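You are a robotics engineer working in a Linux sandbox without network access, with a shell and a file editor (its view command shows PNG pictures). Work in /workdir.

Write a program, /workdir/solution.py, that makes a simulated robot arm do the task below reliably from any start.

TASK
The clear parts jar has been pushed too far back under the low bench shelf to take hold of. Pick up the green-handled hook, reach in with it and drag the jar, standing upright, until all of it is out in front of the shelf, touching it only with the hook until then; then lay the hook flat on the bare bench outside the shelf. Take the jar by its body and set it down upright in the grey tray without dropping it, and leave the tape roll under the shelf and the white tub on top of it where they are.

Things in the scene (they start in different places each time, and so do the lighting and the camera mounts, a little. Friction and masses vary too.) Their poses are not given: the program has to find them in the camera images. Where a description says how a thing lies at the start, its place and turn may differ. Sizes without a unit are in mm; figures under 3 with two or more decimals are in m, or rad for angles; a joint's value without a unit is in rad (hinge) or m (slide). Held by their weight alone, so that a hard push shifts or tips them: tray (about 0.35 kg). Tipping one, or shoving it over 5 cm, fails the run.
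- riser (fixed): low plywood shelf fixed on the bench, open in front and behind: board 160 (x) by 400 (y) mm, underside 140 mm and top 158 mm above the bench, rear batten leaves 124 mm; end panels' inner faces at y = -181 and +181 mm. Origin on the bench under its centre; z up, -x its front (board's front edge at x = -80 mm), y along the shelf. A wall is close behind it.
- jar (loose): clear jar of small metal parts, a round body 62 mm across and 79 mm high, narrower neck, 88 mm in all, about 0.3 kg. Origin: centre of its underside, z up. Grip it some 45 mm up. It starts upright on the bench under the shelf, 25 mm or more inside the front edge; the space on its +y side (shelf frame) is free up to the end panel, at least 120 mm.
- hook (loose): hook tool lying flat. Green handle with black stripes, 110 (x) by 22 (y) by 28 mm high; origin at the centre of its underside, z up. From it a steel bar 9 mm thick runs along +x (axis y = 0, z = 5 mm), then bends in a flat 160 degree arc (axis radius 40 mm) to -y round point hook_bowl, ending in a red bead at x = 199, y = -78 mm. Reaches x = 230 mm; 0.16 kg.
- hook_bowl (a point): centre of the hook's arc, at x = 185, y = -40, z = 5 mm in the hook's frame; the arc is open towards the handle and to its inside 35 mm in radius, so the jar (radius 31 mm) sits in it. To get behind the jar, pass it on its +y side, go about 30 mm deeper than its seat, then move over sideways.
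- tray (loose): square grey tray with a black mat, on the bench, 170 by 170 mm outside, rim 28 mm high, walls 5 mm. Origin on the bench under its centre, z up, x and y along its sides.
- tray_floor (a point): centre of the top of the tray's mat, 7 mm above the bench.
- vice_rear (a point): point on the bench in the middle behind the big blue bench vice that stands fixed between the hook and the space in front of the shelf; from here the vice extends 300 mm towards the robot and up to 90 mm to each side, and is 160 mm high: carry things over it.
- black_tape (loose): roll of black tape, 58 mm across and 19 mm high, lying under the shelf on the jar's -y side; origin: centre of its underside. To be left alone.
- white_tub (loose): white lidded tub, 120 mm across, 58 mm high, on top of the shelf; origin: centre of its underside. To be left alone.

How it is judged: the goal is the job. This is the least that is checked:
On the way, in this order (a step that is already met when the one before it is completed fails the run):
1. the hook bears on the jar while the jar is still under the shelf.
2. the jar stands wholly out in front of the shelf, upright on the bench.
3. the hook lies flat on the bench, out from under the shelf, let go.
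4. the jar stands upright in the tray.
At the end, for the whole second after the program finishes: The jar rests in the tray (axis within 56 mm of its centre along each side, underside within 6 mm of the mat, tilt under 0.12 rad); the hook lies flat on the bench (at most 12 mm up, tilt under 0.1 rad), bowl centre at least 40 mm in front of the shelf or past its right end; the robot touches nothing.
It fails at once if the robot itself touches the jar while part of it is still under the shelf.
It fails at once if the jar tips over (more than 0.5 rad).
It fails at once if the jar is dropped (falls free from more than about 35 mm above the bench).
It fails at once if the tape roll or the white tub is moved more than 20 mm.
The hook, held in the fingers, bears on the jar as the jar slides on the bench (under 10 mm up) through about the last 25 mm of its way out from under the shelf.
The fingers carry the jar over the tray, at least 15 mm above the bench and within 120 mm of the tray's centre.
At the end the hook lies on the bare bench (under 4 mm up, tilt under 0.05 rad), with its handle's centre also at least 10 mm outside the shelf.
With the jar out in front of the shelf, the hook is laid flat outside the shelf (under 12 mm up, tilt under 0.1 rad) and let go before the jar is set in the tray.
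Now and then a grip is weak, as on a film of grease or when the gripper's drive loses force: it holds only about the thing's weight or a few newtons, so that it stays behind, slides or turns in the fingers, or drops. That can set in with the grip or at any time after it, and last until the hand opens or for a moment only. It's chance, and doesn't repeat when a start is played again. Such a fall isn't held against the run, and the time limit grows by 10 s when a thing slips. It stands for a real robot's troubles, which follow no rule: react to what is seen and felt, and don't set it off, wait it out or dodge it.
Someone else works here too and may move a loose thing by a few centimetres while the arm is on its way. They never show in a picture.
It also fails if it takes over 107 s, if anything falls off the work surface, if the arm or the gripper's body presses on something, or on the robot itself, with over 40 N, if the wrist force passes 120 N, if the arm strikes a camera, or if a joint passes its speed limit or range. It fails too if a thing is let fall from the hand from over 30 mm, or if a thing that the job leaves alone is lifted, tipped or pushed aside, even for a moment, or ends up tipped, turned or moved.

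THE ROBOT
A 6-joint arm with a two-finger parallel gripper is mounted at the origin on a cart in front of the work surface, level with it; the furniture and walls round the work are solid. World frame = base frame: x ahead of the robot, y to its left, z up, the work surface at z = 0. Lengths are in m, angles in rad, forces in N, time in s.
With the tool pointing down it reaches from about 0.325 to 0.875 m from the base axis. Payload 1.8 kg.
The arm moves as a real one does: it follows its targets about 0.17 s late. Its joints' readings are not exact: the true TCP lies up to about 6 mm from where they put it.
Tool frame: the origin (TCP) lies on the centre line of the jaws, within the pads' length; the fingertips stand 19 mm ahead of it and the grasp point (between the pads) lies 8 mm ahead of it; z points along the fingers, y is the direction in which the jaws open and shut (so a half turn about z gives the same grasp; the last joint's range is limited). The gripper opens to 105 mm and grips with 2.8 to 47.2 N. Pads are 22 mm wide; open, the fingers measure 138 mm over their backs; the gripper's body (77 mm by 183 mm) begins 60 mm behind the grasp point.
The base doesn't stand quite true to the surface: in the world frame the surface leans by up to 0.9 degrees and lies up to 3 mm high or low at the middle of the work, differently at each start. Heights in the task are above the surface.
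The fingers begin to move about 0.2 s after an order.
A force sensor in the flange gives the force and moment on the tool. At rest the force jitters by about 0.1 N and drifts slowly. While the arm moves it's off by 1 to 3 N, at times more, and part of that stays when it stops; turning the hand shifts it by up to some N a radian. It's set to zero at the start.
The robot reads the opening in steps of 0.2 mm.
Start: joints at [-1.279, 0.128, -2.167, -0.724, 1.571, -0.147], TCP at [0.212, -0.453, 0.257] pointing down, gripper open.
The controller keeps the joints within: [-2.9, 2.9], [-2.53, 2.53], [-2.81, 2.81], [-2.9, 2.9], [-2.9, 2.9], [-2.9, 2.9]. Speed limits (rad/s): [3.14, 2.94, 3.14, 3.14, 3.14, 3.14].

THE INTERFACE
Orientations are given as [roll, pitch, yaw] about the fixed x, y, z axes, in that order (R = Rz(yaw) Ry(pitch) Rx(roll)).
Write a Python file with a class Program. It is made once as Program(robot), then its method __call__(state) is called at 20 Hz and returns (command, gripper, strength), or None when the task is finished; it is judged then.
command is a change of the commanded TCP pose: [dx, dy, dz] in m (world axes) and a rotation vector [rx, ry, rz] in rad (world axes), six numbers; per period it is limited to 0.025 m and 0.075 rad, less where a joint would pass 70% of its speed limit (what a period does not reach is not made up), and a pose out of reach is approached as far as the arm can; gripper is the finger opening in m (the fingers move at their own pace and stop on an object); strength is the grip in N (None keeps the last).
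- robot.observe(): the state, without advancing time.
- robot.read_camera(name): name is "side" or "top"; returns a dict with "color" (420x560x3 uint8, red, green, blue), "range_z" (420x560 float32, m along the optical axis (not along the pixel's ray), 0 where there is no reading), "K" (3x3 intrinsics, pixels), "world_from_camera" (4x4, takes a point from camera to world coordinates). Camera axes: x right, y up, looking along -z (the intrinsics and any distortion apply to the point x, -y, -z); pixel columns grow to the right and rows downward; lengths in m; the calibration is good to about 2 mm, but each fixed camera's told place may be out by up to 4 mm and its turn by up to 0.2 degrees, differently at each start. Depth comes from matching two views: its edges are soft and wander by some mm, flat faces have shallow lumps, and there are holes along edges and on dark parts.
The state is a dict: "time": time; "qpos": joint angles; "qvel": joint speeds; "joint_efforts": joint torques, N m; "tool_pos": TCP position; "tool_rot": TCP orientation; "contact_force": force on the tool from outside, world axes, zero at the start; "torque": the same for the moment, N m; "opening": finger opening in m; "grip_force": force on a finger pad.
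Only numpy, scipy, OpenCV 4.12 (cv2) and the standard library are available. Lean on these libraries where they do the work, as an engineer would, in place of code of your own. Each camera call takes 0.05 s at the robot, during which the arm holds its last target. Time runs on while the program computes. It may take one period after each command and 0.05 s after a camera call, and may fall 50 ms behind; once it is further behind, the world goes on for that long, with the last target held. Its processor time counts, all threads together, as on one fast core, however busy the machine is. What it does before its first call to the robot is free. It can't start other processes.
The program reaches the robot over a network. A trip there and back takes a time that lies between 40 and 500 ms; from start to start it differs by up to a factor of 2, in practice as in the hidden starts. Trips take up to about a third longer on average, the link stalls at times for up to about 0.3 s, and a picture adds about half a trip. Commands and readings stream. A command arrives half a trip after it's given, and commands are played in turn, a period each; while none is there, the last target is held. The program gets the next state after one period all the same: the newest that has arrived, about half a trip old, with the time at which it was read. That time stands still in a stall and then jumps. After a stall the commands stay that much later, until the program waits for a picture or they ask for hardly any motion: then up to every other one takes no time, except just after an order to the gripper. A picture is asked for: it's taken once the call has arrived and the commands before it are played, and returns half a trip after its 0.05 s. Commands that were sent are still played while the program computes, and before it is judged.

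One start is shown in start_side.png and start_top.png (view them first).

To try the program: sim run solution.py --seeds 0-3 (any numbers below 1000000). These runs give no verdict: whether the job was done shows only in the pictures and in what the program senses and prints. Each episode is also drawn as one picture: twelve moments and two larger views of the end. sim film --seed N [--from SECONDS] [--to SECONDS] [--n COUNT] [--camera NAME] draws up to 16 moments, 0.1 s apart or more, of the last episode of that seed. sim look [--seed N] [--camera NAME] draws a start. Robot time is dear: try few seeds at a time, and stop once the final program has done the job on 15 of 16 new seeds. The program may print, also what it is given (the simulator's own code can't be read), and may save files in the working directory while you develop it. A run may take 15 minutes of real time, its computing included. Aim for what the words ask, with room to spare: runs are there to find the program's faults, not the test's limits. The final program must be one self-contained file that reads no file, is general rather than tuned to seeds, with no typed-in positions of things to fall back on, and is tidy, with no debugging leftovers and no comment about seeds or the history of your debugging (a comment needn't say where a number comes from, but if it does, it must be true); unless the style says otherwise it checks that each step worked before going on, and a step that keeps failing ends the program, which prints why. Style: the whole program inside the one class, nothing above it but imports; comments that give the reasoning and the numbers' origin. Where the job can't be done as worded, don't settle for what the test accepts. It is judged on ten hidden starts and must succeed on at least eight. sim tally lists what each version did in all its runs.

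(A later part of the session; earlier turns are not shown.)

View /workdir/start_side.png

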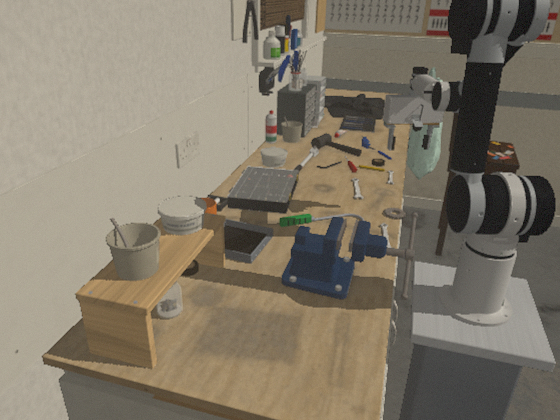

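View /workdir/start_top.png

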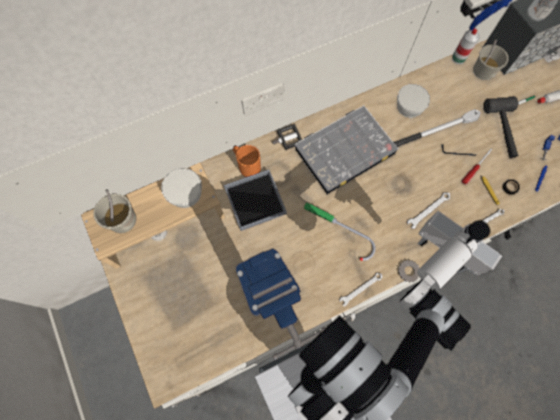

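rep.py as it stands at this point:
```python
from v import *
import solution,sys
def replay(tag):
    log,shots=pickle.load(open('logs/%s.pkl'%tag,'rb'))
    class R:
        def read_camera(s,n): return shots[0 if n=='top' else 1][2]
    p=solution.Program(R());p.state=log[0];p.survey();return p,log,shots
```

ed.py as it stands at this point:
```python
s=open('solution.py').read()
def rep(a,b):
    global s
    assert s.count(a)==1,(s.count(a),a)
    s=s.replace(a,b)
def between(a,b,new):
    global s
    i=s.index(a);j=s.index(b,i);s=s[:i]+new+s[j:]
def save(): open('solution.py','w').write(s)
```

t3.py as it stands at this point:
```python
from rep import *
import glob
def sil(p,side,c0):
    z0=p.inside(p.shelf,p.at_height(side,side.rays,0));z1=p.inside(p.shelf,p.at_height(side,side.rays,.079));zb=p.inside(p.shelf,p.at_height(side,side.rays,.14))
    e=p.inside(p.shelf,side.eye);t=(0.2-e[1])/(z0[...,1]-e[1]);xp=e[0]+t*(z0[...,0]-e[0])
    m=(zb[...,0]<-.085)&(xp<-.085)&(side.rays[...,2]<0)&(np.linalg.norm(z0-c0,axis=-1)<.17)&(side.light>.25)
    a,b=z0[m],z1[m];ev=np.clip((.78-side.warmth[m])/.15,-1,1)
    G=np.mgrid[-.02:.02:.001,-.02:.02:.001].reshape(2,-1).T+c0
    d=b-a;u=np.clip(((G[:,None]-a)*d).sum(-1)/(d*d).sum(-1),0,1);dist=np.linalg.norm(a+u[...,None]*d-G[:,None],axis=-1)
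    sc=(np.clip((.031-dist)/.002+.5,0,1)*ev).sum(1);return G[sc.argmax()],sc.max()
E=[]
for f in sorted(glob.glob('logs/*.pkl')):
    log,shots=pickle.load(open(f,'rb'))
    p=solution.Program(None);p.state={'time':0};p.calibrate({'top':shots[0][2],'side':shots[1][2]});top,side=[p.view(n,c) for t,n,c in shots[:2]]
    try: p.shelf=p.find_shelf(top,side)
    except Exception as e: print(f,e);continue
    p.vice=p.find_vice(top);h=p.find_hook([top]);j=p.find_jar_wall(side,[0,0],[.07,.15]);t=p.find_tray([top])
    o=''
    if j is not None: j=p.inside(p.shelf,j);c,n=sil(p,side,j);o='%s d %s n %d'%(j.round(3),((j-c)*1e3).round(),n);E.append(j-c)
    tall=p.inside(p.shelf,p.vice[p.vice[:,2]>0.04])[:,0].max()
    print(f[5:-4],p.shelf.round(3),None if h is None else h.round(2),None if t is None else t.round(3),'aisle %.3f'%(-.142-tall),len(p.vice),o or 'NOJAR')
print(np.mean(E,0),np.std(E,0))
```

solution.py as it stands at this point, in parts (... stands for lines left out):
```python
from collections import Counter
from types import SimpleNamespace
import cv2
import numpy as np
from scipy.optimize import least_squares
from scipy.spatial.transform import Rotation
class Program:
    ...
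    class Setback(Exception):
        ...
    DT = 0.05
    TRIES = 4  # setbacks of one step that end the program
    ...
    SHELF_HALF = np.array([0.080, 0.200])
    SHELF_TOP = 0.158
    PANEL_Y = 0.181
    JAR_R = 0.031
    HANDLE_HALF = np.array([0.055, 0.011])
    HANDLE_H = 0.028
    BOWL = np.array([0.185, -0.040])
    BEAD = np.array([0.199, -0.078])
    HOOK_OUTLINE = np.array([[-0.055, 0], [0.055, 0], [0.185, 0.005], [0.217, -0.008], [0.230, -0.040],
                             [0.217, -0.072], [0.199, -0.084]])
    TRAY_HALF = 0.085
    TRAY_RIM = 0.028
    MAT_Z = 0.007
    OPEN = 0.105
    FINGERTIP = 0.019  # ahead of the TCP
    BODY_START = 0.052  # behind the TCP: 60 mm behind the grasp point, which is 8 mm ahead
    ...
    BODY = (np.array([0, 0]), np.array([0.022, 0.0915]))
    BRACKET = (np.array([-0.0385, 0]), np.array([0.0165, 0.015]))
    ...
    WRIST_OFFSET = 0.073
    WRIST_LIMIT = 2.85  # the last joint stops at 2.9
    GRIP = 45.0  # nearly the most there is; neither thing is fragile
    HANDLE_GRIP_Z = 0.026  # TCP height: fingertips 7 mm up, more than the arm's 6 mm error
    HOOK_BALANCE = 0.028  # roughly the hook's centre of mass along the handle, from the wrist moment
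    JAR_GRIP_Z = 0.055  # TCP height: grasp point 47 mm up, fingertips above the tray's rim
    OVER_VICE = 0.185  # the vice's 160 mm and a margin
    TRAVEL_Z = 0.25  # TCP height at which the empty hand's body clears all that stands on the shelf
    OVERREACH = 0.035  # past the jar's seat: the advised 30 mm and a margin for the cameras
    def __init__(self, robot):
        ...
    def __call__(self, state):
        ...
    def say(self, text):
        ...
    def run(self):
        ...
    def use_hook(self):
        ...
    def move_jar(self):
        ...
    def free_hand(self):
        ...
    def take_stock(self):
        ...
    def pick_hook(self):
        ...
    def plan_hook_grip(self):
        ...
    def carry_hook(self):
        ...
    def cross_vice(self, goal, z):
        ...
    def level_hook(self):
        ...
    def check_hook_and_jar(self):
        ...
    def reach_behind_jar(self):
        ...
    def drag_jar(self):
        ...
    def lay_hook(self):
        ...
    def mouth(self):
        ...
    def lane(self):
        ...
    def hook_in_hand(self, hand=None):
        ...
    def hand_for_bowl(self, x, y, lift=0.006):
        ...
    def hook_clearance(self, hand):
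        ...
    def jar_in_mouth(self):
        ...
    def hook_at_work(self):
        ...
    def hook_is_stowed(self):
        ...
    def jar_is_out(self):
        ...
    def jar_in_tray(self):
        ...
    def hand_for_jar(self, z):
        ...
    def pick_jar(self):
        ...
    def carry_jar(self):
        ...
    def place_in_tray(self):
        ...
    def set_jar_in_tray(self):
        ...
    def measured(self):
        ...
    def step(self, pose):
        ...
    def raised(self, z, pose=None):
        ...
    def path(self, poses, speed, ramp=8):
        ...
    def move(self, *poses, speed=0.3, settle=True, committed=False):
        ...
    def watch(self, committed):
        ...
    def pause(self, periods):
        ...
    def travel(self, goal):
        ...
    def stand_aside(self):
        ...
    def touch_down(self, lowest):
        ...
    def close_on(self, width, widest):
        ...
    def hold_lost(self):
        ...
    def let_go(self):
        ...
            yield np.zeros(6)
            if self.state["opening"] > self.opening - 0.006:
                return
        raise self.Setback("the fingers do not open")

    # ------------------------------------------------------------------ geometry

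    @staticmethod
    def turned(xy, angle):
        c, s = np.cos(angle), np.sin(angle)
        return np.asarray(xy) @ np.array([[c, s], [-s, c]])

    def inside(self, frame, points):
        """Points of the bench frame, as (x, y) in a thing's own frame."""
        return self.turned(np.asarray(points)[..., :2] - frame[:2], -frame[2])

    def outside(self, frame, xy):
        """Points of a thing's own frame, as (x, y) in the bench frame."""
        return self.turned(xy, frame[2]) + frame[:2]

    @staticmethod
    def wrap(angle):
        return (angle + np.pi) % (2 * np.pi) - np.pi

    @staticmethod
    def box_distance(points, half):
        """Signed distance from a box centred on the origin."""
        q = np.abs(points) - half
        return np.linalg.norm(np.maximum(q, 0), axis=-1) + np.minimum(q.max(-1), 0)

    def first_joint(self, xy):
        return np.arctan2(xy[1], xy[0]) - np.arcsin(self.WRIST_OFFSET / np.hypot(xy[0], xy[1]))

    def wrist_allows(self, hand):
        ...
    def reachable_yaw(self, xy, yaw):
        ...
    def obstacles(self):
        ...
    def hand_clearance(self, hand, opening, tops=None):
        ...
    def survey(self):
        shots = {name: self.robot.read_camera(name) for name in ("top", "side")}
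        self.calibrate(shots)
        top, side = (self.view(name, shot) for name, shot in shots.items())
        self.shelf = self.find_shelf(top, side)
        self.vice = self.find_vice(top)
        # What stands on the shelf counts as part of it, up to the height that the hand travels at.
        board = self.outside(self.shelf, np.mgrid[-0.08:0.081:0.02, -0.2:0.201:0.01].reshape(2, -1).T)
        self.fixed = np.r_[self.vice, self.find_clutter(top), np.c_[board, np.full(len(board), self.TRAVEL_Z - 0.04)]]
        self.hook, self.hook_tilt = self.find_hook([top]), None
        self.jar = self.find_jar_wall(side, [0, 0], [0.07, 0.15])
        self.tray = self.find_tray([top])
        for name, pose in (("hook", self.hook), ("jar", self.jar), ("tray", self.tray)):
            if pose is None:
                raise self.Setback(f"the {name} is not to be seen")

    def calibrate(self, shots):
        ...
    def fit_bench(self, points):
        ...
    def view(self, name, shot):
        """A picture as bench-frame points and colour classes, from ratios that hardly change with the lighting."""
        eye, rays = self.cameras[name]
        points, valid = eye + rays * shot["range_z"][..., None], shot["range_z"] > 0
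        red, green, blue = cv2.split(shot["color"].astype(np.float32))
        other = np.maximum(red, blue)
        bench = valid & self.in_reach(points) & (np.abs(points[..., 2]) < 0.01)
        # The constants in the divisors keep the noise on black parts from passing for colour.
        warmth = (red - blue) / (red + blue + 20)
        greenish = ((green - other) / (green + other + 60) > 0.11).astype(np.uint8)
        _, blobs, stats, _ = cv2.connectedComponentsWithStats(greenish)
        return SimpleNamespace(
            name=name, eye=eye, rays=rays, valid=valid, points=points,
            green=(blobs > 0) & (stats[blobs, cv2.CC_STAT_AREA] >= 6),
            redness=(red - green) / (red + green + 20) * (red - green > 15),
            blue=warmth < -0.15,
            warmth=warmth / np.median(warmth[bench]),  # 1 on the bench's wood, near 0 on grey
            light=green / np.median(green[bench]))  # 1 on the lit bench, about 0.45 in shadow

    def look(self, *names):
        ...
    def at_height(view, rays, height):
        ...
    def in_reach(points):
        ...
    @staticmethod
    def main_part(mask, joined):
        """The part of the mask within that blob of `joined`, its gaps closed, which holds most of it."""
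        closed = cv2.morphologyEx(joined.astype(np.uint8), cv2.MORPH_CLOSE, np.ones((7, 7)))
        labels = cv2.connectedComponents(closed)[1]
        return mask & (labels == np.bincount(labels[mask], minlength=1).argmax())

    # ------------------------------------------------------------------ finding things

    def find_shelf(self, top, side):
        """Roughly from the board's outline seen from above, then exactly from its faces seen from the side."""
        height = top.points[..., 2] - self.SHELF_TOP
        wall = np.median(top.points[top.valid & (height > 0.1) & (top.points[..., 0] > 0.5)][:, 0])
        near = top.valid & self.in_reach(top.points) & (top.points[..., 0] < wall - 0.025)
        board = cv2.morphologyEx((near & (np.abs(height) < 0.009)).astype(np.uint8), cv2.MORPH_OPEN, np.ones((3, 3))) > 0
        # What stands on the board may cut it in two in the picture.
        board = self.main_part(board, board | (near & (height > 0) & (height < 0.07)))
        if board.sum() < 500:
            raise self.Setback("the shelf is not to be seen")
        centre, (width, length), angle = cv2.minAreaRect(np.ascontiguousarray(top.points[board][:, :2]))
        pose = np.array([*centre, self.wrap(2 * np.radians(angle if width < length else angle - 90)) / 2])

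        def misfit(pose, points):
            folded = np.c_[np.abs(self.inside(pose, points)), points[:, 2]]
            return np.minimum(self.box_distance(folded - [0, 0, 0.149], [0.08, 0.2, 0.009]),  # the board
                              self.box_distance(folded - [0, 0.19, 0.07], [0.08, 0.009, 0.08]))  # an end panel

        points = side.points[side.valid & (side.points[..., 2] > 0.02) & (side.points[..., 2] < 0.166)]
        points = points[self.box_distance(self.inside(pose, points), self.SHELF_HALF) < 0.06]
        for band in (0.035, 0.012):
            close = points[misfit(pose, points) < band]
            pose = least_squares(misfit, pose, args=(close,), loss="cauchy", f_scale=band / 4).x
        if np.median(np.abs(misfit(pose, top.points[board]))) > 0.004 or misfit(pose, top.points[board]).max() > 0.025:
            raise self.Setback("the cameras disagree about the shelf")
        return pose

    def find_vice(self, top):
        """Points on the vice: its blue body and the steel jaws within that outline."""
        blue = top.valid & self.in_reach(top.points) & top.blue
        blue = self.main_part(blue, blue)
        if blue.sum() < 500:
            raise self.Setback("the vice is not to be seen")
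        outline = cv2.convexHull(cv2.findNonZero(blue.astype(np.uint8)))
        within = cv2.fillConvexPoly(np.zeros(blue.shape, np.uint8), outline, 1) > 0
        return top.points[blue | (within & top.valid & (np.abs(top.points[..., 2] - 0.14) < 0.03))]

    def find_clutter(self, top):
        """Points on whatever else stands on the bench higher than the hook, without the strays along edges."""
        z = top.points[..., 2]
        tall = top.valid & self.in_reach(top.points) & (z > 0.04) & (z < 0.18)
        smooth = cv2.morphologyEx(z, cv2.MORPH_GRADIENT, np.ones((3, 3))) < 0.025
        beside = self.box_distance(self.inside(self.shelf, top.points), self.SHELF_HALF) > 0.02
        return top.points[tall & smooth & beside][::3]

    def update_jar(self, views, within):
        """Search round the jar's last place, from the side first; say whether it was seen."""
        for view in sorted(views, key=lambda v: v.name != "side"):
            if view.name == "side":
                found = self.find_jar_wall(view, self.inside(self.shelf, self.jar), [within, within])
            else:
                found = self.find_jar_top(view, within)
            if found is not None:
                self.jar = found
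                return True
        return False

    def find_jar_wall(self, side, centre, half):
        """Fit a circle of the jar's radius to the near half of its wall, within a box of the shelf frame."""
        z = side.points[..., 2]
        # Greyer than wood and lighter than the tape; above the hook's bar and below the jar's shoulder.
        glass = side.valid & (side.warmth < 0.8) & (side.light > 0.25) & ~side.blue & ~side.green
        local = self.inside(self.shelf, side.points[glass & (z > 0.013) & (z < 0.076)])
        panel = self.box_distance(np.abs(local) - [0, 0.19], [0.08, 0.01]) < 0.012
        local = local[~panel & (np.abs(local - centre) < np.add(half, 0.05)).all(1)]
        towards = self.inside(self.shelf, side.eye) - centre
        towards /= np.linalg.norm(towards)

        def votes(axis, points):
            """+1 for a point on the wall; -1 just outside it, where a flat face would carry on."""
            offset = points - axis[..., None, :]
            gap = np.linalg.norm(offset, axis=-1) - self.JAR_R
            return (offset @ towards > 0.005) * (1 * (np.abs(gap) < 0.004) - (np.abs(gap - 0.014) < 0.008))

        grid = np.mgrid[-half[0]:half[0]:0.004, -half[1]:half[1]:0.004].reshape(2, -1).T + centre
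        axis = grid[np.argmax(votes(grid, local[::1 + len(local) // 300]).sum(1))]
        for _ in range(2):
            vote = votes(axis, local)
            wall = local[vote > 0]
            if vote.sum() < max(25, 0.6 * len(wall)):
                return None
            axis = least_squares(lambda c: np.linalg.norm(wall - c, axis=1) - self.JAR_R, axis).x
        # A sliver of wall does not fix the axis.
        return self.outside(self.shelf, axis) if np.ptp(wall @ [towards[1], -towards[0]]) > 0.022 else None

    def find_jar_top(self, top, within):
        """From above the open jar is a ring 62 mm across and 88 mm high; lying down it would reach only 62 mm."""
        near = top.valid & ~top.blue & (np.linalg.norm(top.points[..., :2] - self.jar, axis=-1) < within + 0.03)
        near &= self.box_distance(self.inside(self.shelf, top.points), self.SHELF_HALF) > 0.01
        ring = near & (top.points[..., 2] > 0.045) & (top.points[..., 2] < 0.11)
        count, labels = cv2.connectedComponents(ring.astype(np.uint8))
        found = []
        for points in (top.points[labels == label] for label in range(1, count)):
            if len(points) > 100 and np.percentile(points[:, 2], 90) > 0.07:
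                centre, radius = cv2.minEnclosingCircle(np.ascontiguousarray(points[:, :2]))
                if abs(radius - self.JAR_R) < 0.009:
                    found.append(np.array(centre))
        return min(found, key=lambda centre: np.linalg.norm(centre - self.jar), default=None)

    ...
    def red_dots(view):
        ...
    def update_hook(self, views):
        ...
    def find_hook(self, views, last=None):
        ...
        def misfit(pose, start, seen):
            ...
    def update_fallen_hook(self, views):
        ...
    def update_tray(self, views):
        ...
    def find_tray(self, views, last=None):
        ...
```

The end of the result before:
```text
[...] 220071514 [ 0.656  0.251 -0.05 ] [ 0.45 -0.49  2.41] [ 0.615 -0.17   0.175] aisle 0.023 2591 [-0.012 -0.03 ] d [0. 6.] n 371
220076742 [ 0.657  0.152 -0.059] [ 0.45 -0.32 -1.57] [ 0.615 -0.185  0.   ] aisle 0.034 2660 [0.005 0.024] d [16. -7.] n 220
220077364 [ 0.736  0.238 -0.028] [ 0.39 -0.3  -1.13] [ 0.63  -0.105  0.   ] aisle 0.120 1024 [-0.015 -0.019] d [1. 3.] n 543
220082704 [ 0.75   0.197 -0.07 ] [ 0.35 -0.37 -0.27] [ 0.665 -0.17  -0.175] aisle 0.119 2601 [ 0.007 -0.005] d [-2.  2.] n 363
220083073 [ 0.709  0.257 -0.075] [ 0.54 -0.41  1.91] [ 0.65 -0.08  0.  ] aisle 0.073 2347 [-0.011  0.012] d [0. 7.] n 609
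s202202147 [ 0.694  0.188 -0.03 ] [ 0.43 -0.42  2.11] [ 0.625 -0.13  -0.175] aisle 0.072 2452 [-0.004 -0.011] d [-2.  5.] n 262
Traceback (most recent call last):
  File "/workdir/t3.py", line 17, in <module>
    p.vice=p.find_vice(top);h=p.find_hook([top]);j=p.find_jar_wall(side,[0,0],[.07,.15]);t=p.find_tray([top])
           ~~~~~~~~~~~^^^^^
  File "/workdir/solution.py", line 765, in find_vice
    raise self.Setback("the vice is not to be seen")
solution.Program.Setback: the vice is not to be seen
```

```bash
cd /workdir; python3 - <<'E'
from rep import *
import glob
for f in sorted(glob.glob('logs/s*.pkl'))+['logs/220077364.pkl','logs/220071509.pkl']:
    log,shots=pickle.load(open(f,'rb'))
    p=solution.Program(None);p.calibrate({'top':shots[0][2],'side':shots[1][2]});o=f[5:-4]
    for t,n,c in shots[:2]:
        v=p.view(n,c);P=v.points;R,G,B=cv2.split(c['color'].astype('f4'));w=(R-B)/(R+B+20)
        b=np.median(w[v.valid&p.in_reach(P)&(abs(P[...,2])<.01)])
        vi=w[v.valid&(abs(P[...,0]-.425)<.04)&(abs(P[...,1])<.045)&(P[...,2]>.08)]
        org=w[v.valid&(abs(P[...,0]-.7)<.06)&(abs(P[...,1]+.45)<.08)]
        o+=' | bench %.2f vice %s org %s'%(b,np.percentile(vi-b,[50,97]).round(2),np.percentile(org-b,[2,50]).round(2))
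    print(o)
E
```

```text
s202202147 | bench 0.15 vice [-0.35 -0.28] org [-0.15 -0.14] | bench 0.21 vice [-0.34 -0.25] org [-0.16 -0.15]
s202205843 | bench 0.16 vice [-0.28 -0.15] org [-0.13 -0.12] | bench 0.23 vice [-0.53 -0.42] org [-0.16 -0.15]
s202208173 | bench 0.15 vice [-0.48 -0.41] org [-0.13 -0.13] | bench 0.21 vice [-0.51 -0.4 ] org [-0.16 -0.15]
s202212403 | bench 0.14 vice [-0.49 -0.42] org [-0.16 -0.15] | bench 0.18 vice [-0.46 -0.26] org [-0.16 -0.15]
s202265429 | bench 0.16 vice [-0.47 -0.42] org [-0.15 -0.14] | bench 0.20 vice [-0.5  -0.43] org [-0.18 -0.16]
s202273329 | bench 0.16 vice [-0.53 -0.41] org [-0.2  -0.18] | bench 0.21 vice [-0.54 -0.44] org [-0.18 -0.17]
s202276836 | bench 0.14 vice [-0.5  -0.44] org [-0.15 -0.14] | bench 0.21 vice [-0.52 -0.41] org [-0.17 -0.16]
s202282389 | bench 0.16 vice [-0.48 -0.29] org [-0.16 -0.14] | bench 0.21 vice [-0.39 -0.29] org [-0.18 -0.17]
s202331572 | bench 0.16 vice [-0.48 -0.41] org [-0.16 -0.15] | bench 0.21 vice [-0.51 -0.43] org [-0.18 -0.16]
s202334834 | bench 0.16 vice [-0.49 -0.42] org [-0.15 -0.14] | bench 0.21 vice [-0.5  -0.42] org [-0.17 -0.16]
s202342053 | bench 0.17 vice [-0.47 -0.38] org [-0.15 -0.14] | bench 0.22 vice [-0.51 -0.44] org [-0.18 -0.16]
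s202353491 | bench 0.19 vice [-0.48 -0.43] org [-0.15 -0.14] | bench 0.25 vice [-0.51 -0.43] org [-0.18 -0.16]
s202396750 | bench 0.18 vice [-0.49 -0.41] org [-0.16 -0.15] | bench 0.23 vice [-0.52 -0.45] org [-0.18 -0.16]
s202408331 | bench 0.15 vice [-0.36 -0.27] org [-0.15 -0.14] | bench 0.20 vice [-0.52 -0.42] org [-0.18 -0.16]
s202416083 | bench 0.15 vice [-0.52 -0.43] org [-0.2  -0.19] | bench 0.21 vice [-0.55 -0.46] org [-0.18 -0.17]
s202425941 | bench 0.14 vice [-0.27 -0.14] org [-0.19 -0.18] | bench 0.21 vice [-0.4  -0.23] org [-0.18 -0.17]
s202461174 | bench 0.16 vice [-0.34 -0.21] org [-0.17 -0.16] | bench 0.22 vice [-0.54 -0.45] org [-0.18 -0.17]
s202475294 | bench 0.16 vice [-0.48 -0.42] org [-0.15 -0.15] | bench 0.21 vice [-0.37 -0.3 ] org [-0.16 -0.15]
s202488150 | bench 0.14 vice [-0.47 -0.41] org [-0.15 -0.14] | bench 0.20 vice [-0.51 -0.39] org [-0.17 -0.16]
s202493317 | bench 0.17 vice [-0.52 -0.43] org [-0.17 -0.16] | bench 0.21 vice [-0.52 -0.43] org [-0.18 -0.17]
s202529168 | bench 0.14 vice [-0.5  -0.43] org [-0.17 -0.16] | bench 0.21 vice [-0.53 -0.4 ] org [-0.18 -0.16]
s202548108 | bench 0.15 vice [-0.33 -0.26] org [-0.15 -0.14] | bench 0.21 vice [-0.5  -0.42] org [-0.18 -0.16]
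s202556101 | bench 0.17 vice [-0.29 -0.18] org [-0.14 -0.13] | bench 0.23 vice [-0.51 -0.42] org [-0.18 -0.16]
s202572872 | bench 0.17 vice [-0.47 -0.43] org [-0.15 -0.14] | bench 0.21 vice [-0.51 -0.44] org [-0.18 -0.16]
s202600106 | bench 0.16 vice [-0.48 -0.43] org [-0.15 -0.14] | bench 0.22 vice [-0.38 -0.24] org [-0.17 -0.15]
s202614368 | bench 0.18 vice [-0.31 -0.19] org [-0.16 -0.15] | bench 0.24 vice [-0.55 -0.42] org [-0.18 -0.17]
s202626346 | bench 0.17 vice [-0.5  -0.43] org [-0.15 -0.14] | bench 0.22 vice [-0.51 -0.45] org [-0.18 -0.17]
s202640252 | bench 0.15 vice [-0.36 -0.29] org [-0.15 -0.14] | bench 0.19 vice [-0.5  -0.43] org [-0.18 -0.17]
s202666896 | bench 0.15 vice [-0.46 -0.42] org [-0.15 -0.14] | bench 0.20 vice [-0.5  -0.41] org [-0.17 -0.16]
s202683987 | bench 0.17 vice [-0.49 -0.44] org [-0.16 -0.15] | bench 0.21 vice [-0.36 -0.24] org [-0.16 -0.15]
s202697419 | bench 0.14 vice [-0.49 -0.44] org [-0.16 -0.15] | bench 0.17 vice [-0.5 -0.4] org [-0.16 -0.15]
s202699803 | bench 0.18 vice [-0.53 -0.46] org [-0.18 -0.17] | bench 0.22 vice [-0.51 -0.43] org [-0.17 -0.16]
220077364 | bench 0.20 vice [-0.35 -0.24] org [-0.17 -0.16] | bench 0.27 vice [-0.52 -0.46] org [-0.18 -0.16]
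220071509 | bench 0.14 vice [-0.28 -0.17] org [-0.17 -0.16] | bench 0.22 vice [-0.56 -0.43] org [-0.19 -0.18]
```

```bash
cd /workdir; python3 - <<'E'
from ed import *
rep("blue=warmth < -0.15,","blue=warmth < np.median(warmth[bench]) - 0.25,  # grey is about 0.17 below wood")
between('''    @staticmethod
    def main_part''','''    # ------------------------------------------------------------------ finding''','''    @staticmethod
    def main_blob(mask, sought):
        """That blob of the mask, small gaps bridged, which holds most of the sought pixels."""
        closed = cv2.morphologyEx(mask.astype(np.uint8), cv2.MORPH_CLOSE, np.ones((7, 7)))
        labels = cv2.connectedComponents(closed)[1]
        return mask & (labels == np.bincount(labels[sought], minlength=1).argmax())

''')
rep("board = self.main_part(board, board | (near & (height > 0) & (height < 0.07)))","board &= self.main_blob(board | (near & (height > 0) & (height < 0.07)), board)")
between('''    def find_vice''','''    def update_jar''','''    def find_vice_and_clutter(self, top):
        """Points on the vice, and on whatever else stands on the bench higher than the hook."""
        z = top.points[..., 2]
        beside = top.valid & self.in_reach(top.points) & (z > 0) & (z < 0.18)
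        beside &= self.box_distance(self.inside(self.shelf, top.points), self.SHELF_HALF) > 0.02
        smooth = cv2.morphologyEx(z, cv2.MORPH_GRADIENT, np.ones((3, 3))) < 0.025  # no strays along edges
        tall, blue = beside & smooth & (z > 0.04), beside & top.blue
        # Glare can wash out much of its blue and its jaws are steel, so height fills in the rest.
        vice = self.main_blob(tall | blue, blue)
        if (vice & blue).sum() < 100:
            raise self.Setback("the vice is not to be seen")
        return top.points[vice], top.points[tall & ~vice][::3]

''')
rep("self.vice = self.find_vice(top)","self.vice, clutter = self.find_vice_and_clutter(top)")
rep("self.find_clutter(top), ","clutter, ")
save()
t=open('t3.py').read().replace("p.vice=p.find_vice(top)","p.vice=p.find_vice_and_clutter(top)[0]").replace("len(p.vice),","len(p.vice),p.vice.min(0)[:2].round(3),p.vice.max(0)[:2].round(3),'g',top.green[p.in_reach(top.points)].sum(),'sc',SC[-1],")
t=t.replace("E=[]\n","E=[];SC=[]\nsrc=open('solution.py').read().replace('        return best\\n','        SC.append(round(float(best_score),2));return best\\n');solution.SC=SC;exec(src,solution.__dict__)\n")
open('t3.py','w').write(t)
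E
python3 t3.py
```

```text
218806588 [0.742 0.185 0.067] [ 0.37 -0.39  0.9 ] [ 0.685 -0.145  0.175] aisle 0.139 2644 [ 0.201 -0.078] [0.484 0.089] g 198 sc 1.29 [-0.014 -0.015] d [-1.  5.] n 346
218806657 [ 0.705  0.181 -0.072] [ 0.38 -0.36 -0.84] [ 0.64  -0.175  0.   ] aisle 0.066 2632 [ 0.201 -0.081] [0.49  0.085] g 183 sc 1.33 [0.002 0.021] d [0. 1.] n 424
219670937 [0.742 0.185 0.067] [ 0.37 -0.39  0.9 ] [ 0.685 -0.145  0.175] aisle 0.139 2644 [ 0.201 -0.078] [0.484 0.089] g 198 sc 1.29 [-0.014 -0.015] d [-1.  5.] n 346
219670967 [0.661 0.154 0.006] [ 0.41 -0.37  1.58] [ 0.615 -0.185  0.   ] aisle 0.044 2528 [ 0.202 -0.086] [0.483 0.081] g 191 sc 1.3 [-0.022 -0.014] d [  9. -19.] n 469
219670983 [ 0.667  0.237 -0.004] [ 0.48 -0.39  2.57] [ 0.63  -0.13  -0.175] aisle 0.048 2422 [ 0.201 -0.083] [0.485 0.082] g 155 sc 1.3 [-0.003  0.028] d [3. 4.] n 299
219671111 [ 0.692  0.203 -0.029] [ 0.49 -0.49  2.16] [ 0.595 -0.18  -0.175] aisle 0.068 2444 [ 0.203 -0.082] [0.488 0.084] g 157 sc 1.32 [-0.019 -0.019] d [1. 5.] n 464
219819190 [ 0.657  0.213 -0.053] [ 0.46 -0.54  1.91] [ 0.6   -0.15  -0.087] aisle 0.030 2665 [ 0.2   -0.083] [0.481 0.084] g 178 sc 1.27 [-0.022 -0.003] d [-1.  1.] n 546
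219819284 [ 0.679  0.237 -0.071] [ 0.45 -0.24 -1.45] [ 0.62  -0.07  -0.087] aisle 0.042 2579 [ 0.2   -0.082] [0.482 0.083] g 195 sc 1.32 [-0.011 -0.014] d [-1.  5.] n 411
219819661 [0.746 0.229 0.045] [ 0.46 -0.48  2.35] [ 0.645 -0.155  0.175] aisle 0.134 2489 [ 0.2   -0.083] [0.487 0.085] g 168 sc 1.3 [-0.005  0.003] d [-6.  2.] n 295
220071330 [0.711 0.233 0.006] [ 0.54 -0.22 -1.6 ] [ 0.67 -0.13  0.  ] aisle 0.093 2501 [ 0.2   -0.082] [0.488 0.083] g 187 sc 1.36 [-0.024  0.01 ] d [-2.  3.] n 590
220071363 [0.706 0.253 0.062] [ 0.54 -0.22 -2.56] [ 0.62  -0.065  0.   ] aisle 0.101 2707 [ 0.207 -0.076] [0.481 0.091] g 202 sc 1.36 [-0.003 -0.001] d [0. 8.] n 206
220071509 [ 0.75   0.241 -0.073] [ 0.4  -0.25 -1.29] [ 0.61  -0.175  0.175] aisle 0.122 2365 [ 0.208 -0.078] [0.481 0.085] g 183 sc 1.32 [-0.006 -0.04 ] d [-3.  3.] n 469
220071514 [ 0.656  0.251 -0.05 ] [ 0.45 -0.49  2.41] [ 0.615 -0.17   0.175] aisle 0.023 2491 [ 0.205 -0.083] [0.485 0.087] g 174 sc 1.28 [-0.012 -0.03 ] d [0. 6.] n 371
220076742 [ 0.657  0.152 -0.059] [ 0.45 -0.32 -1.57] [ 0.615 -0.185  0.   ] aisle 0.034 2546 [ 0.204 -0.086] [0.483 0.081] g 189 sc 1.34 [0.005 0.024] d [16. -7.] n 220
220077364 [ 0.736  0.238 -0.028] [ 0.39 -0.3  -1.13] [ 0.63  -0.105  0.   ] aisle 0.117 2512 [ 0.201 -0.082] [0.479 0.085] g 180 sc 1.39 [-0.015 -0.019] d [1. 3.] n 543
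220082704 [ 0.75   0.197 -0.07 ] [ 0.35 -0.37 -0.27] [ 0.665 -0.17  -0.175] aisle 0.119 2485 [ 0.228 -0.078] [0.484 0.088] g 199 sc 1.29 [ 0.007 -0.005] d [-2.  2.] n 363
220083073 [ 0.709  0.257 -0.075] [ 0.54 -0.41  1.91] [ 0.65 -0.08  0.  ] aisle 0.073 2367 [ 0.221 -0.077] [0.484 0.088] g 152 sc 1.38 [-0.011  0.012] d [0. 7.] n 609
s202202147 [ 0.694  0.188 -0.03 ] [ 0.43 -0.42  2.11] [ 0.625 -0.13  -0.175] aisle 0.066 2375 [ 0.2   -0.078] [0.489 0.086] g 170 sc 1.28 [-0.004 -0.011] d [-2.  5.] n 262
s202205843 [ 0.678  0.256 -0.077] [ 0.44 -0.24 -1.57] [ 0.585 -0.19   0.   ] aisle 0.044 2237 [ 0.2   -0.087] [0.483 0.077] g 172 sc 1.38 [ 0.002 -0.061] d [1. 3.] n 350
s202208173 [0.715 0.206 0.009] [ 0.41 -0.43  1.37] [ 0.65  -0.16  -0.087] aisle 0.100 2542 [ 0.21  -0.083] [0.484 0.084] g 177 sc 1.31 [-0.015  0.026] d [-4.  6.] n 423
s202212403 [0.699 0.239 0.02 ] [ 0.48 -0.17 -1.51] [ 0.625 -0.085 -0.175] aisle 0.091 2590 [ 0.206 -0.074] [0.483 0.093] g 194 sc 1.33 [-0.015 -0.038] d [8. 3.] n 429
s202265429 [ 0.73   0.19  -0.061] [ 0.45 -0.3  -1.66] [ 0.655 -0.145 -0.175] aisle 0.104 2547 [ 0.2   -0.082] [0.477 0.085] g 203 sc 1.32 [-0.011  0.01 ] d [1. 2.] n 523
s202273329 [0.727 0.261 0.043] [ 0.48 -0.25 -2.15] [ 0.66  -0.085 -0.087] aisle 0.120 2535 [ 0.202 -0.086] [0.488 0.081] g 197 sc 1.27 [-0.011 -0.06 ] d [-4.  6.] n 294
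s202276836 [ 0.749  0.273 -0.001] [ 0.37 -0.23 -1.15] [ 0.695 -0.055  0.   ] aisle 0.130 2552 [ 0.201 -0.075] [0.489 0.091] g 193 sc 1.34 [-0.011 -0.052] d [-3.  4.] n 468
s202282389 [ 0.72   0.239 -0.008] [ 0.37 -0.39  1.43] [ 0.635 -0.135 -0.175] aisle 0.103 2627 [ 0.224 -0.085] [0.483 0.082] g 205 sc 1.24 [ 0.008 -0.037] d [-2.  6.] n 211
s202331572 [ 0.756  0.205 -0.028] [ 0.49 -0.54  2.17] [ 0.665 -0.125  0.175] aisle 0.129 2622 [ 0.221 -0.087] [0.488 0.081] g 163 sc 1.22 [-0.018 -0.043] d [-1.  2.] n 520
s202334834 [ 0.734  0.186 -0.028] [ 0.4  -0.27 -0.84] [ 0.665 -0.165  0.087] aisle 0.114 2699 [ 0.201 -0.091] [0.482 0.078] g 172 sc 1.26 [-0.002 -0.05 ] d [-1.  8.] n 352
s202342053 [0.669 0.232 0.005] [ 0.42 -0.26 -1.56] [ 0.595 -0.18   0.175] aisle 0.063 2622 [ 0.209 -0.084] [0.48  0.083] g 199 sc 1.22 [-0.011  0.007] d [3. 9.] n 376
s202353491 [0.629 0.151 0.014] [ 0.5  -0.4   2.02] [ 0.645 -0.2    0.   ] aisle 0.012 2715 [ 0.2   -0.087] [0.485 0.081] g 174 sc 1.29 NOJAR
s202396750 [ 0.661  0.222 -0.074] [ 0.46 -0.2  -1.19] [ 0.605 -0.17   0.087] aisle 0.030 2582 [ 0.202 -0.078] [0.484 0.088] g 194 sc 1.25 [-0.023 -0.012] d [-2.  1.] n 575
s202408331 [ 0.728  0.23  -0.019] [ 0.34 -0.25 -0.84] [ 0.675 -0.085  0.   ] aisle 0.103 2436 [ 0.202 -0.081] [0.489 0.086] g 169 sc 1.33 [0.01  0.016] d [-1.  4.] n 268
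s202416083 [0.728 0.218 0.032] [ 0.47 -0.31 -1.76] [ 0.64  -0.15  -0.175] aisle 0.125 2558 [ 0.201 -0.086] [0.476 0.081] g 201 sc 1.32 [-0.004  0.002] d [-3.  4.] n 272
s202425941 [0.729 0.254 0.036] [ 0.49 -0.22 -1.43] [ 0.625 -0.075 -0.087] aisle 0.124 2420 [ 0.207 -0.085] [0.482 0.083] g 190 sc 1.32 [-0.022 -0.04 ] d [-2.  5.] n 499
s202461174 [0.744 0.233 0.069] [ 0.47 -0.18 -1.38] [ 0.69  -0.15  -0.175] aisle 0.144 2574 [ 0.2   -0.083] [0.481 0.085] g 172 sc 1.31 [-0.     0.006] d [-2.  4.] n 246
s202475294 [ 0.713  0.195 -0.053] [ 0.54 -0.31 -1.84] [ 0.635 -0.14  -0.175] aisle 0.091 2522 [ 0.201 -0.081] [0.485 0.088] g 194 sc 1.29 [0.008 0.02 ] d [-3.  8.] n 247
s202488150 [ 0.651  0.207 -0.06 ] [ 0.48 -0.26 -1.33] [ 0.62  -0.12  -0.175] aisle 0.015 2574 [ 0.201 -0.079] [0.488 0.088] g 195 sc 1.3 [ 0.004 -0.044] d [ 16. -19.] n 269
s202493317 [ 0.749  0.215 -0.062] [ 0.42 -0.52  1.68] [ 0.6   -0.105 -0.175] aisle 0.119 2587 [ 0.201 -0.083] [0.482 0.086] g 168 sc 1.27 [-0.002 -0.046] d [1. 5.] n 495
s202529168 [0.654 0.179 0.038] [ 0.48 -0.51  2.5 ] [ 0.575 -0.195 -0.087] aisle 0.043 2543 [ 0.202 -0.087] [0.485 0.079] g 173 sc 1.31 [-0.005 -0.02 ] d [ 12. -19.] n 225
s202548108 [0.687 0.172 0.006] [ 0.47 -0.23 -1.95] [ 0.63  -0.195  0.   ] aisle 0.073 2371 [ 0.202 -0.086] [0.482 0.079] g 189 sc 1.35 [-0.001  0.022] d [19. -2.] n 330
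s202556101 [ 0.739  0.242 -0.053] [ 0.41 -0.23 -1.58] [ 0.65  -0.085  0.175] aisle 0.111 2377 [ 0.201 -0.084] [0.478 0.081] g 165 sc 1.32 [ 0.003 -0.011] d [-4.  3.] n 383
s202572872 [ 0.665  0.237 -0.043] [ 0.34 -0.4  -0.48] [ 0.61  -0.115  0.   ] aisle 0.036 2555 [ 0.201 -0.076] [0.489 0.089] g 212 sc 1.33 [-0.018 -0.001] d [1. 6.] n 513
s202600106 [0.71  0.254 0.054] [ 0.45 -0.26 -1.96] [ 0.675 -0.09  -0.175] aisle 0.094 2600 [ 0.201 -0.085] [0.49  0.084] g 209 sc 1.31 [0.003 0.032] d [-1.  7.] n 167
s202614368 [0.699 0.225 0.035] [ 0.4  -0.38  1.33] [ 0.65 -0.14  0.  ] aisle 0.098 2399 [ 0.201 -0.083] [0.48  0.082] g 159 sc 1.37 [-0.009  0.006] d [-2.  2.] n 322
s202626346 [0.727 0.214 0.075] [ 0.39 -0.4   1.79] [ 0.58  -0.195  0.175] aisle 0.127 2656 [ 0.201 -0.084] [0.486 0.083] g 174 sc 1.34 [-0.019 -0.042] d [-1.  2.] n 433
s202640252 [0.702 0.229 0.065] [ 0.45 -0.47  1.51] [ 0.62  -0.085 -0.175] aisle 0.095 2514 [ 0.201 -0.08 ] [0.481 0.086] g 177 sc 1.33 [-0.017 -0.004] d [-1.  3.] n 345
s202666896 [0.728 0.183 0.063] [ 0.35 -0.41  1.32] [ 0.595 -0.175  0.   ] aisle 0.123 2608 [ 0.201 -0.084] [0.483 0.084] g 198 sc 1.34 [-0.019 -0.015] d [0. 4.] n 367
s202683987 [0.7   0.207 0.067] [ 0.4  -0.38  1.36] [ 0.645 -0.155  0.   ] aisle 0.097 2699 [ 0.202 -0.083] [0.486 0.084] g 201 sc 1.23 [-0.001  0.018] d [-2.  8.] n 127
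s202697419 [ 0.685  0.252 -0.017] [ 0.48 -0.41  1.31] [ 0.655 -0.065  0.087] aisle 0.062 2579 [ 0.202 -0.077] [0.485 0.088] g 186 sc 1.31 [ 0.    -0.012] d [0. 5.] n 262
s202699803 [ 0.716  0.253 -0.052] [ 0.41 -0.31 -1.27] [ 0.655 -0.175  0.087] aisle 0.088 2523 [ 0.201 -0.081] [0.484 0.083] g 181 sc 1.29 [-0.022  0.028] d [-4.  4.] n 649
[0.0006 0.0026] [0.0053 0.0062]
```

```bash
cd /workdir; cat > t4.py <<'E'
from rep import *
rows=[]
for tag in sys.argv[1:]:
    log,shots=pickle.load(open('logs/%s.pkl'%tag,'rb'))
    p=solution.Program(None);p.calibrate({'top':shots[0][2],'side':shots[1][2]});top,v=[p.view(n,c) for t,n,c in shots[:2]];p.shelf=p.find_shelf(top,v)
    j=p.find_jar_wall(v,[0,0],[.07,.15]);S=5
    def px(q): 
        d=(q-v.eye)/np.linalg.norm(q-v.eye);r=v.rays/np.linalg.norm(v.rays,axis=-1,keepdims=True);return np.unravel_index(np.argmax(r.astype('f8')@d),r.shape[:2])
    k=px(np.array([*p.shelf[:2],.03]));s=np.s_[k[0]-35:k[0]+35,k[1]-30:k[1]+40]
    a=shots[1][2]['color'][...,::-1].copy();b=a.copy();z=v.points[...,2]
    b[v.valid&(v.warmth<.8)&(v.light>.25)&~v.blue&(z>.013)&(z<.076)]=(255,0,255)
    a=cv2.resize(a[s],None,fx=S,fy=S,interpolation=0)
    if j is not None:
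        for t in np.arange(0,6.28,.4):
            q=px(np.array([*(j+.031*np.array([np.cos(t),np.sin(t)])),0]));cv2.circle(a,(int((q[1]-s[1].start+.5)*S),int((q[0]-s[0].start+.5)*S)),2,(0,255,0),-1)
    c=cv2.applyColorMap(np.clip((z+.005)/.08*255,0,255).astype('u1'),cv2.COLORMAP_TURBO);c[~v.valid]=0
    rows.append(np.vstack([a]+[cv2.resize(x[s],None,fx=S,fy=S,interpolation=0) for x in(b,c)]))
cv2.imwrite('pics/o.png',np.hstack(rows))
E
python3 t4.py s202353491 220076742 s202488150 s202529168 s202683987
```

View /workdir/pics/o.png

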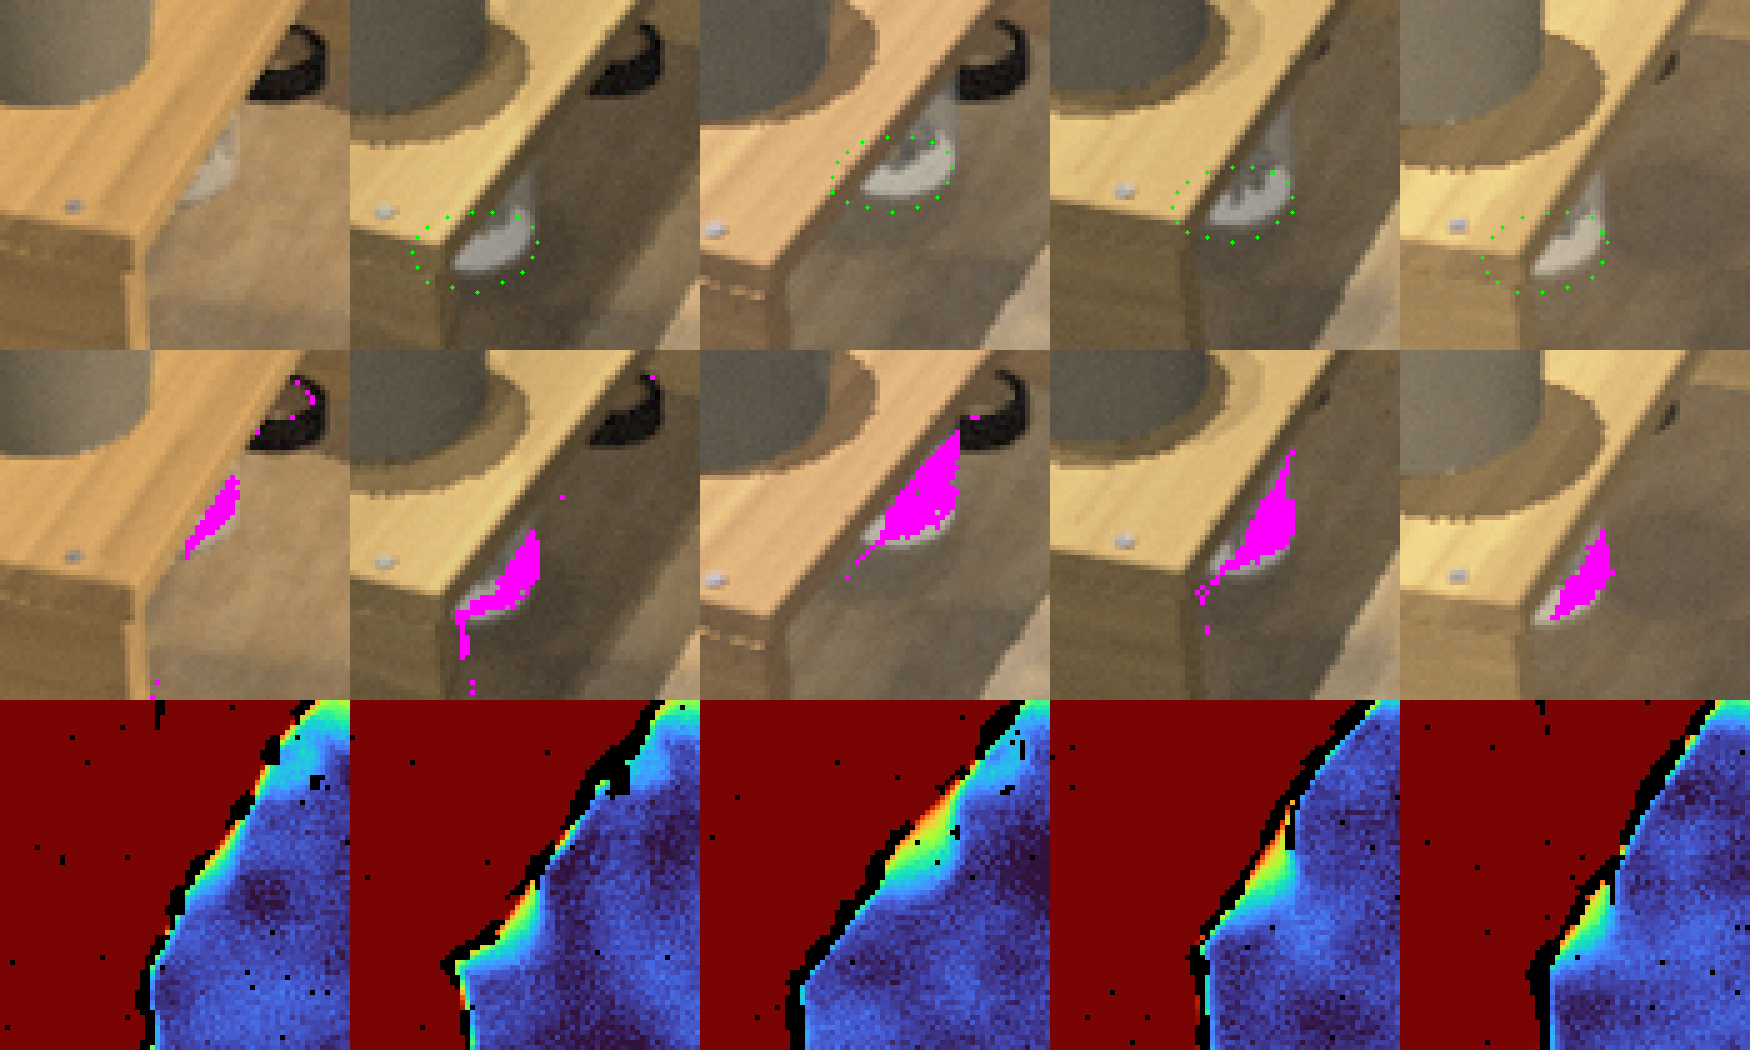

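```bash
cd /workdir; python3 - <<'E'
from ed import *
rep('''    def find_jar_top(self''','''    def find_jar_outline(self, side):
        """Under the shelf only a sliver of the jar may show, too thin for depth: match its outline instead."""
        foot, shoulder, board = (self.inside(self.shelf, self.at_height(side, side.rays, z)) for z in (0.002, 0.079, 0.14))
        eye = self.inside(self.shelf, side.eye)
        at_panel = eye[0] + (foot[..., 0] - eye[0]) * (self.SHELF_HALF[1] - eye[1]) / (foot[..., 1] - eye[1])
        # The rays that pass the board and the near panel, by 4 mm, and are not stopped by the arm.
        hidden = cv2.dilate((side.valid & (side.points[..., 2] > 0.1) & (side.warmth < 0.6)).astype(np.uint8), np.ones((5, 5)))
        under = ((np.maximum(board[..., 0], at_panel) < -self.SHELF_HALF[0] - 0.004) & (side.rays[..., 2] < 0)
                 & (foot[..., 0] > -self.SHELF_HALF[0]) & (np.abs(foot[..., 1]) < self.PANEL_Y) & (hidden == 0))
        if under.sum() < 200:
            return None
        under &= side.light > 0.7 * np.median(side.light[under])  # not the tape
        glassy = np.clip((0.8 - side.warmth[under] / np.median(side.warmth[under])) / 0.15, -1, 1)
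        foot, rise = foot[under], (shoulder - foot)[under]
        axis = np.zeros(2)
        for half, pitch in (((0.06, 0.15), 0.006), ((0.008, 0.008), 0.001)):
            grid = np.mgrid[-half[0]:half[0]:pitch, -half[1]:half[1]:pitch].reshape(2, -1).T + axis
            offset = grid[:, None] - foot
            nearest = np.clip((offset * rise).sum(-1) / (rise * rise).sum(-1), 0, 1)
            score = (np.linalg.norm(offset - nearest[..., None] * rise, axis=-1) < self.JAR_R) @ glassy
            axis = grid[np.argmax(score)]
        return self.outside(self.shelf, axis) if score.max() > 20 else None

    def find_jar_top(self''')
save()
E
cat > t5.py <<'E'
from rep import *
import glob,time
E=[];SC=[]
src=open('solution.py').read().replace('        return self.outside(self.shelf, axis) if score','        SC.append(round(score.max()))\n        return self.outside(self.shelf, axis) if score').replace("        # A sliver of wall","        SC.append(len(wall))\n        # A sliver of wall");solution.SC=SC;exec(src,solution.__dict__)
for f in sorted(glob.glob('logs/*.pkl')):
    log,shots=pickle.load(open(f,'rb'))
    p=solution.Program(None);p.state={'time':0};p.calibrate({'top':shots[0][2],'side':shots[1][2]});top,side=[p.view(n,c) for t,n,c in shots[:2]]
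    p.shelf=p.find_shelf(top,side)
    for i in [1]+[i for i in range(2,len(shots)) if shots[i][1]=='side' and shots[i-1][1]=='side'][:2]:
        side=p.view(*shots[i][1:]);SC.clear()
        j=p.find_jar_wall(side,[0,0],[.07,.15]);t=time.time();c=p.find_jar_outline(side);t=time.time()-t
        j,c=[None if a is None else p.inside(p.shelf,a) for a in(j,c)]
        if j is not None and c is not None:E.append(j-c)
        print(f[5:-4],i,SC,'%.2f'%t,c,None if j is None or c is None else ((j-c)*1e3).round())
print(np.mean(E,0),np.std(E,0))
E
python3 t5.py
```

```text
218806588 1 [206, 329] 0.39 [-0.012 -0.019] [-2.  4.]
218806657 1 [268, 378] 0.37 [0.003 0.02 ] [-1.  1.]
218806657 4 [276, 377] 0.31 [0.003 0.02 ] [-0.  1.]
218806657 5 [134] 0.08 [0.004 0.019] None
219670937 1 [206, 329] 0.25 [-0.012 -0.019] [-2.  4.]
219670937 4 [217, 329] 0.27 [-0.012 -0.019] [-0.  4.]
219670937 5 [223, 322] 0.21 [-0.012 -0.019] [-2.  2.]
219670967 1 [226, 370] 0.24 [-0.018 -0.016] [-4.  2.]
219670967 8 [246, 352] 0.27 [-0.02  -0.016] [1. 4.]
219670967 9 [230, 334] 0.23 [-0.02  -0.016] [-1.  4.]
219670983 1 [227, 288] 0.39 [-0.005  0.026] [2. 2.]
219670983 4 [193, 288] 0.31 [-0.005  0.025] [2. 4.]
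219670983 5 [218, 272] 0.23 [-0.005  0.025] [1. 7.]
219671111 1 [337, 479] 0.26 [-0.022 -0.022] [3. 3.]
219671111 4 [361, 465] 0.24 [-0.022 -0.022] [3. 3.]
219671111 5 [342, 464] 0.27 [-0.021 -0.022] [0. 2.]
219819190 1 [360, 496] 0.32 [-0.02  -0.004] [-2.  1.]
219819284 1 [324, 396] 0.32 [-0.009 -0.019] [-2.  5.]
219819284 14 [309, 388] 0.36 [-0.009 -0.018] [-2.  5.]
219819284 23 [306, 382] 0.43 [-0.009 -0.018] [-3.  5.]
219819661 1 [190, 310] 0.31 [0.    0.002] [-5.  1.]
219819661 6 [168, 308] 0.31 [0.    0.002] [-5.  3.]
219819661 7 [173, 307] 0.25 [0.    0.003] [-3.  1.]
220071330 1 [399, 556] 0.33 [-0.022  0.007] [-2.  3.]
220071330 6 [415, 566] 0.45 [-0.022  0.007] [-4.  1.]
220071330 7 [405, 543] 0.28 [-0.022  0.007] [-4.  1.]
220071363 1 [98, 157] 0.18 [-0.013  0.005] [10. -6.]
220071509 1 [320, 461] 0.42 [-0.002 -0.043] [-4.  3.]
220071514 1 [243, 343] 0.44 [-0.012 -0.035] [-0.  5.]
220071514 4 [243, 346] 0.32 [-0.013 -0.034] [-0.  4.]
220071514 5 [248, 358] 0.30 [-0.011 -0.036] [-3.  7.]
220076742 1 [64, 123] 0.30 [0.006 0.018] [-1.  6.]
220077364 1 [396, 453] 0.44 [-0.013 -0.024] [-2.  5.]
220082704 1 [197, 294] 0.30 [ 0.008 -0.006] [-1.  1.]
220082704 6 [196, 305] 0.32 [ 0.008 -0.005] [1. 0.]
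220082704 7 [129, 190] 0.33 [ 0.021 -0.012] [-2.  6.]
220083073 1 [374, 553] 0.39 [-0.011  0.006] [-0.  6.]
220083073 6 [411, 535] 0.35 [-0.011  0.006] [0. 5.]
220083073 11 [387, 546] 0.37 [-0.011  0.006] [0. 7.]
s202202147 1 [158, 230] 0.30 [-0.002 -0.014] [-2.  3.]
s202205843 1 [233, 343] 0.47 [ 0.002 -0.062] [0. 1.]
s202208173 1 [311, 411] 0.30 [-0.013  0.021] [-2.  5.]
s202212403 1 [275, 387] 0.40 [-0.016 -0.041] [1. 3.]
s202265429 1 [344, 482] 0.30 [-0.011  0.007] [0. 3.]
s202273329 1 [187, 282] 0.31 [-0.007 -0.065] [-4.  5.]
s202276836 1 [351, 422] 0.47 [-0.008 -0.056] [-3.  4.]
s202282389 1 [132, 222] 0.32 [ 0.009 -0.041] [-1.  4.]
s202331572 1 [323, 501] 0.32 [-0.017 -0.045] [-1.  2.]
s202334834 1 [233, 333] 0.29 [-0.002 -0.056] [-0.  6.]
s202342053 1 [263, 352] 0.37 [-0.011  0.001] [0. 6.]
s202353491 1 [60] 0.19 [ 0.006 -0.044] None
s202396750 1 [405, 525] 0.34 [-0.02  -0.012] [-3.  0.]
s202408331 1 [168, 269] 0.44 [0.01  0.014] [-0.  2.]
s202416083 1 [165, 256] 0.23 [-0.002 -0.001] [-2.  3.]
s202425941 1 [329, 459] 0.32 [-0.02  -0.043] [-2.  3.]
s202461174 1 [169, 251] 0.35 [0.001 0.004] [-1.  2.]
s202475294 1 [140, 246] 0.28 [0.01  0.015] [-2.  5.]
s202488150 1 [120, 236] 0.27 [-0.001 -0.045] [5. 1.]
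s202493317 1 [341, 456] 0.37 [-0.004 -0.049] [2. 3.]
s202529168 1 [87, 173] 0.29 [-0.005 -0.022] [0. 2.]
s202548108 1 [136, 257] 0.19 [-0.007  0.014] [6. 8.]
s202556101 1 [233, 339] 0.44 [ 0.007 -0.014] [-4.  3.]
s202572872 1 [349, 462] 0.44 [-0.018 -0.005] [0. 4.]
s202600106 1 [77, 141] 0.27 [0.004 0.025] [-1.  7.]
s202614368 1 [220, 292] 0.29 [-0.006  0.004] [-3.  2.]
s202626346 1 [273, 385] 0.27 [-0.018 -0.044] [-1.  2.]
s202640252 1 [213, 345] 0.35 [-0.016 -0.006] [-1.  2.]
s202666896 1 [217, 259] 0.15 [-0.017 -0.023] [-2.  8.]
s202683987 1 [61, 130] 0.25 [0.001 0.012] [-2.  6.]
s202697419 1 [160, 259] 0.40 [ 0.001 -0.017] [-1.  5.]
s202699803 1 [473, 626] 0.34 [-0.019  0.025] [-3.  3.]
[-0.0009  0.0034] [0.0024 0.0022]
```

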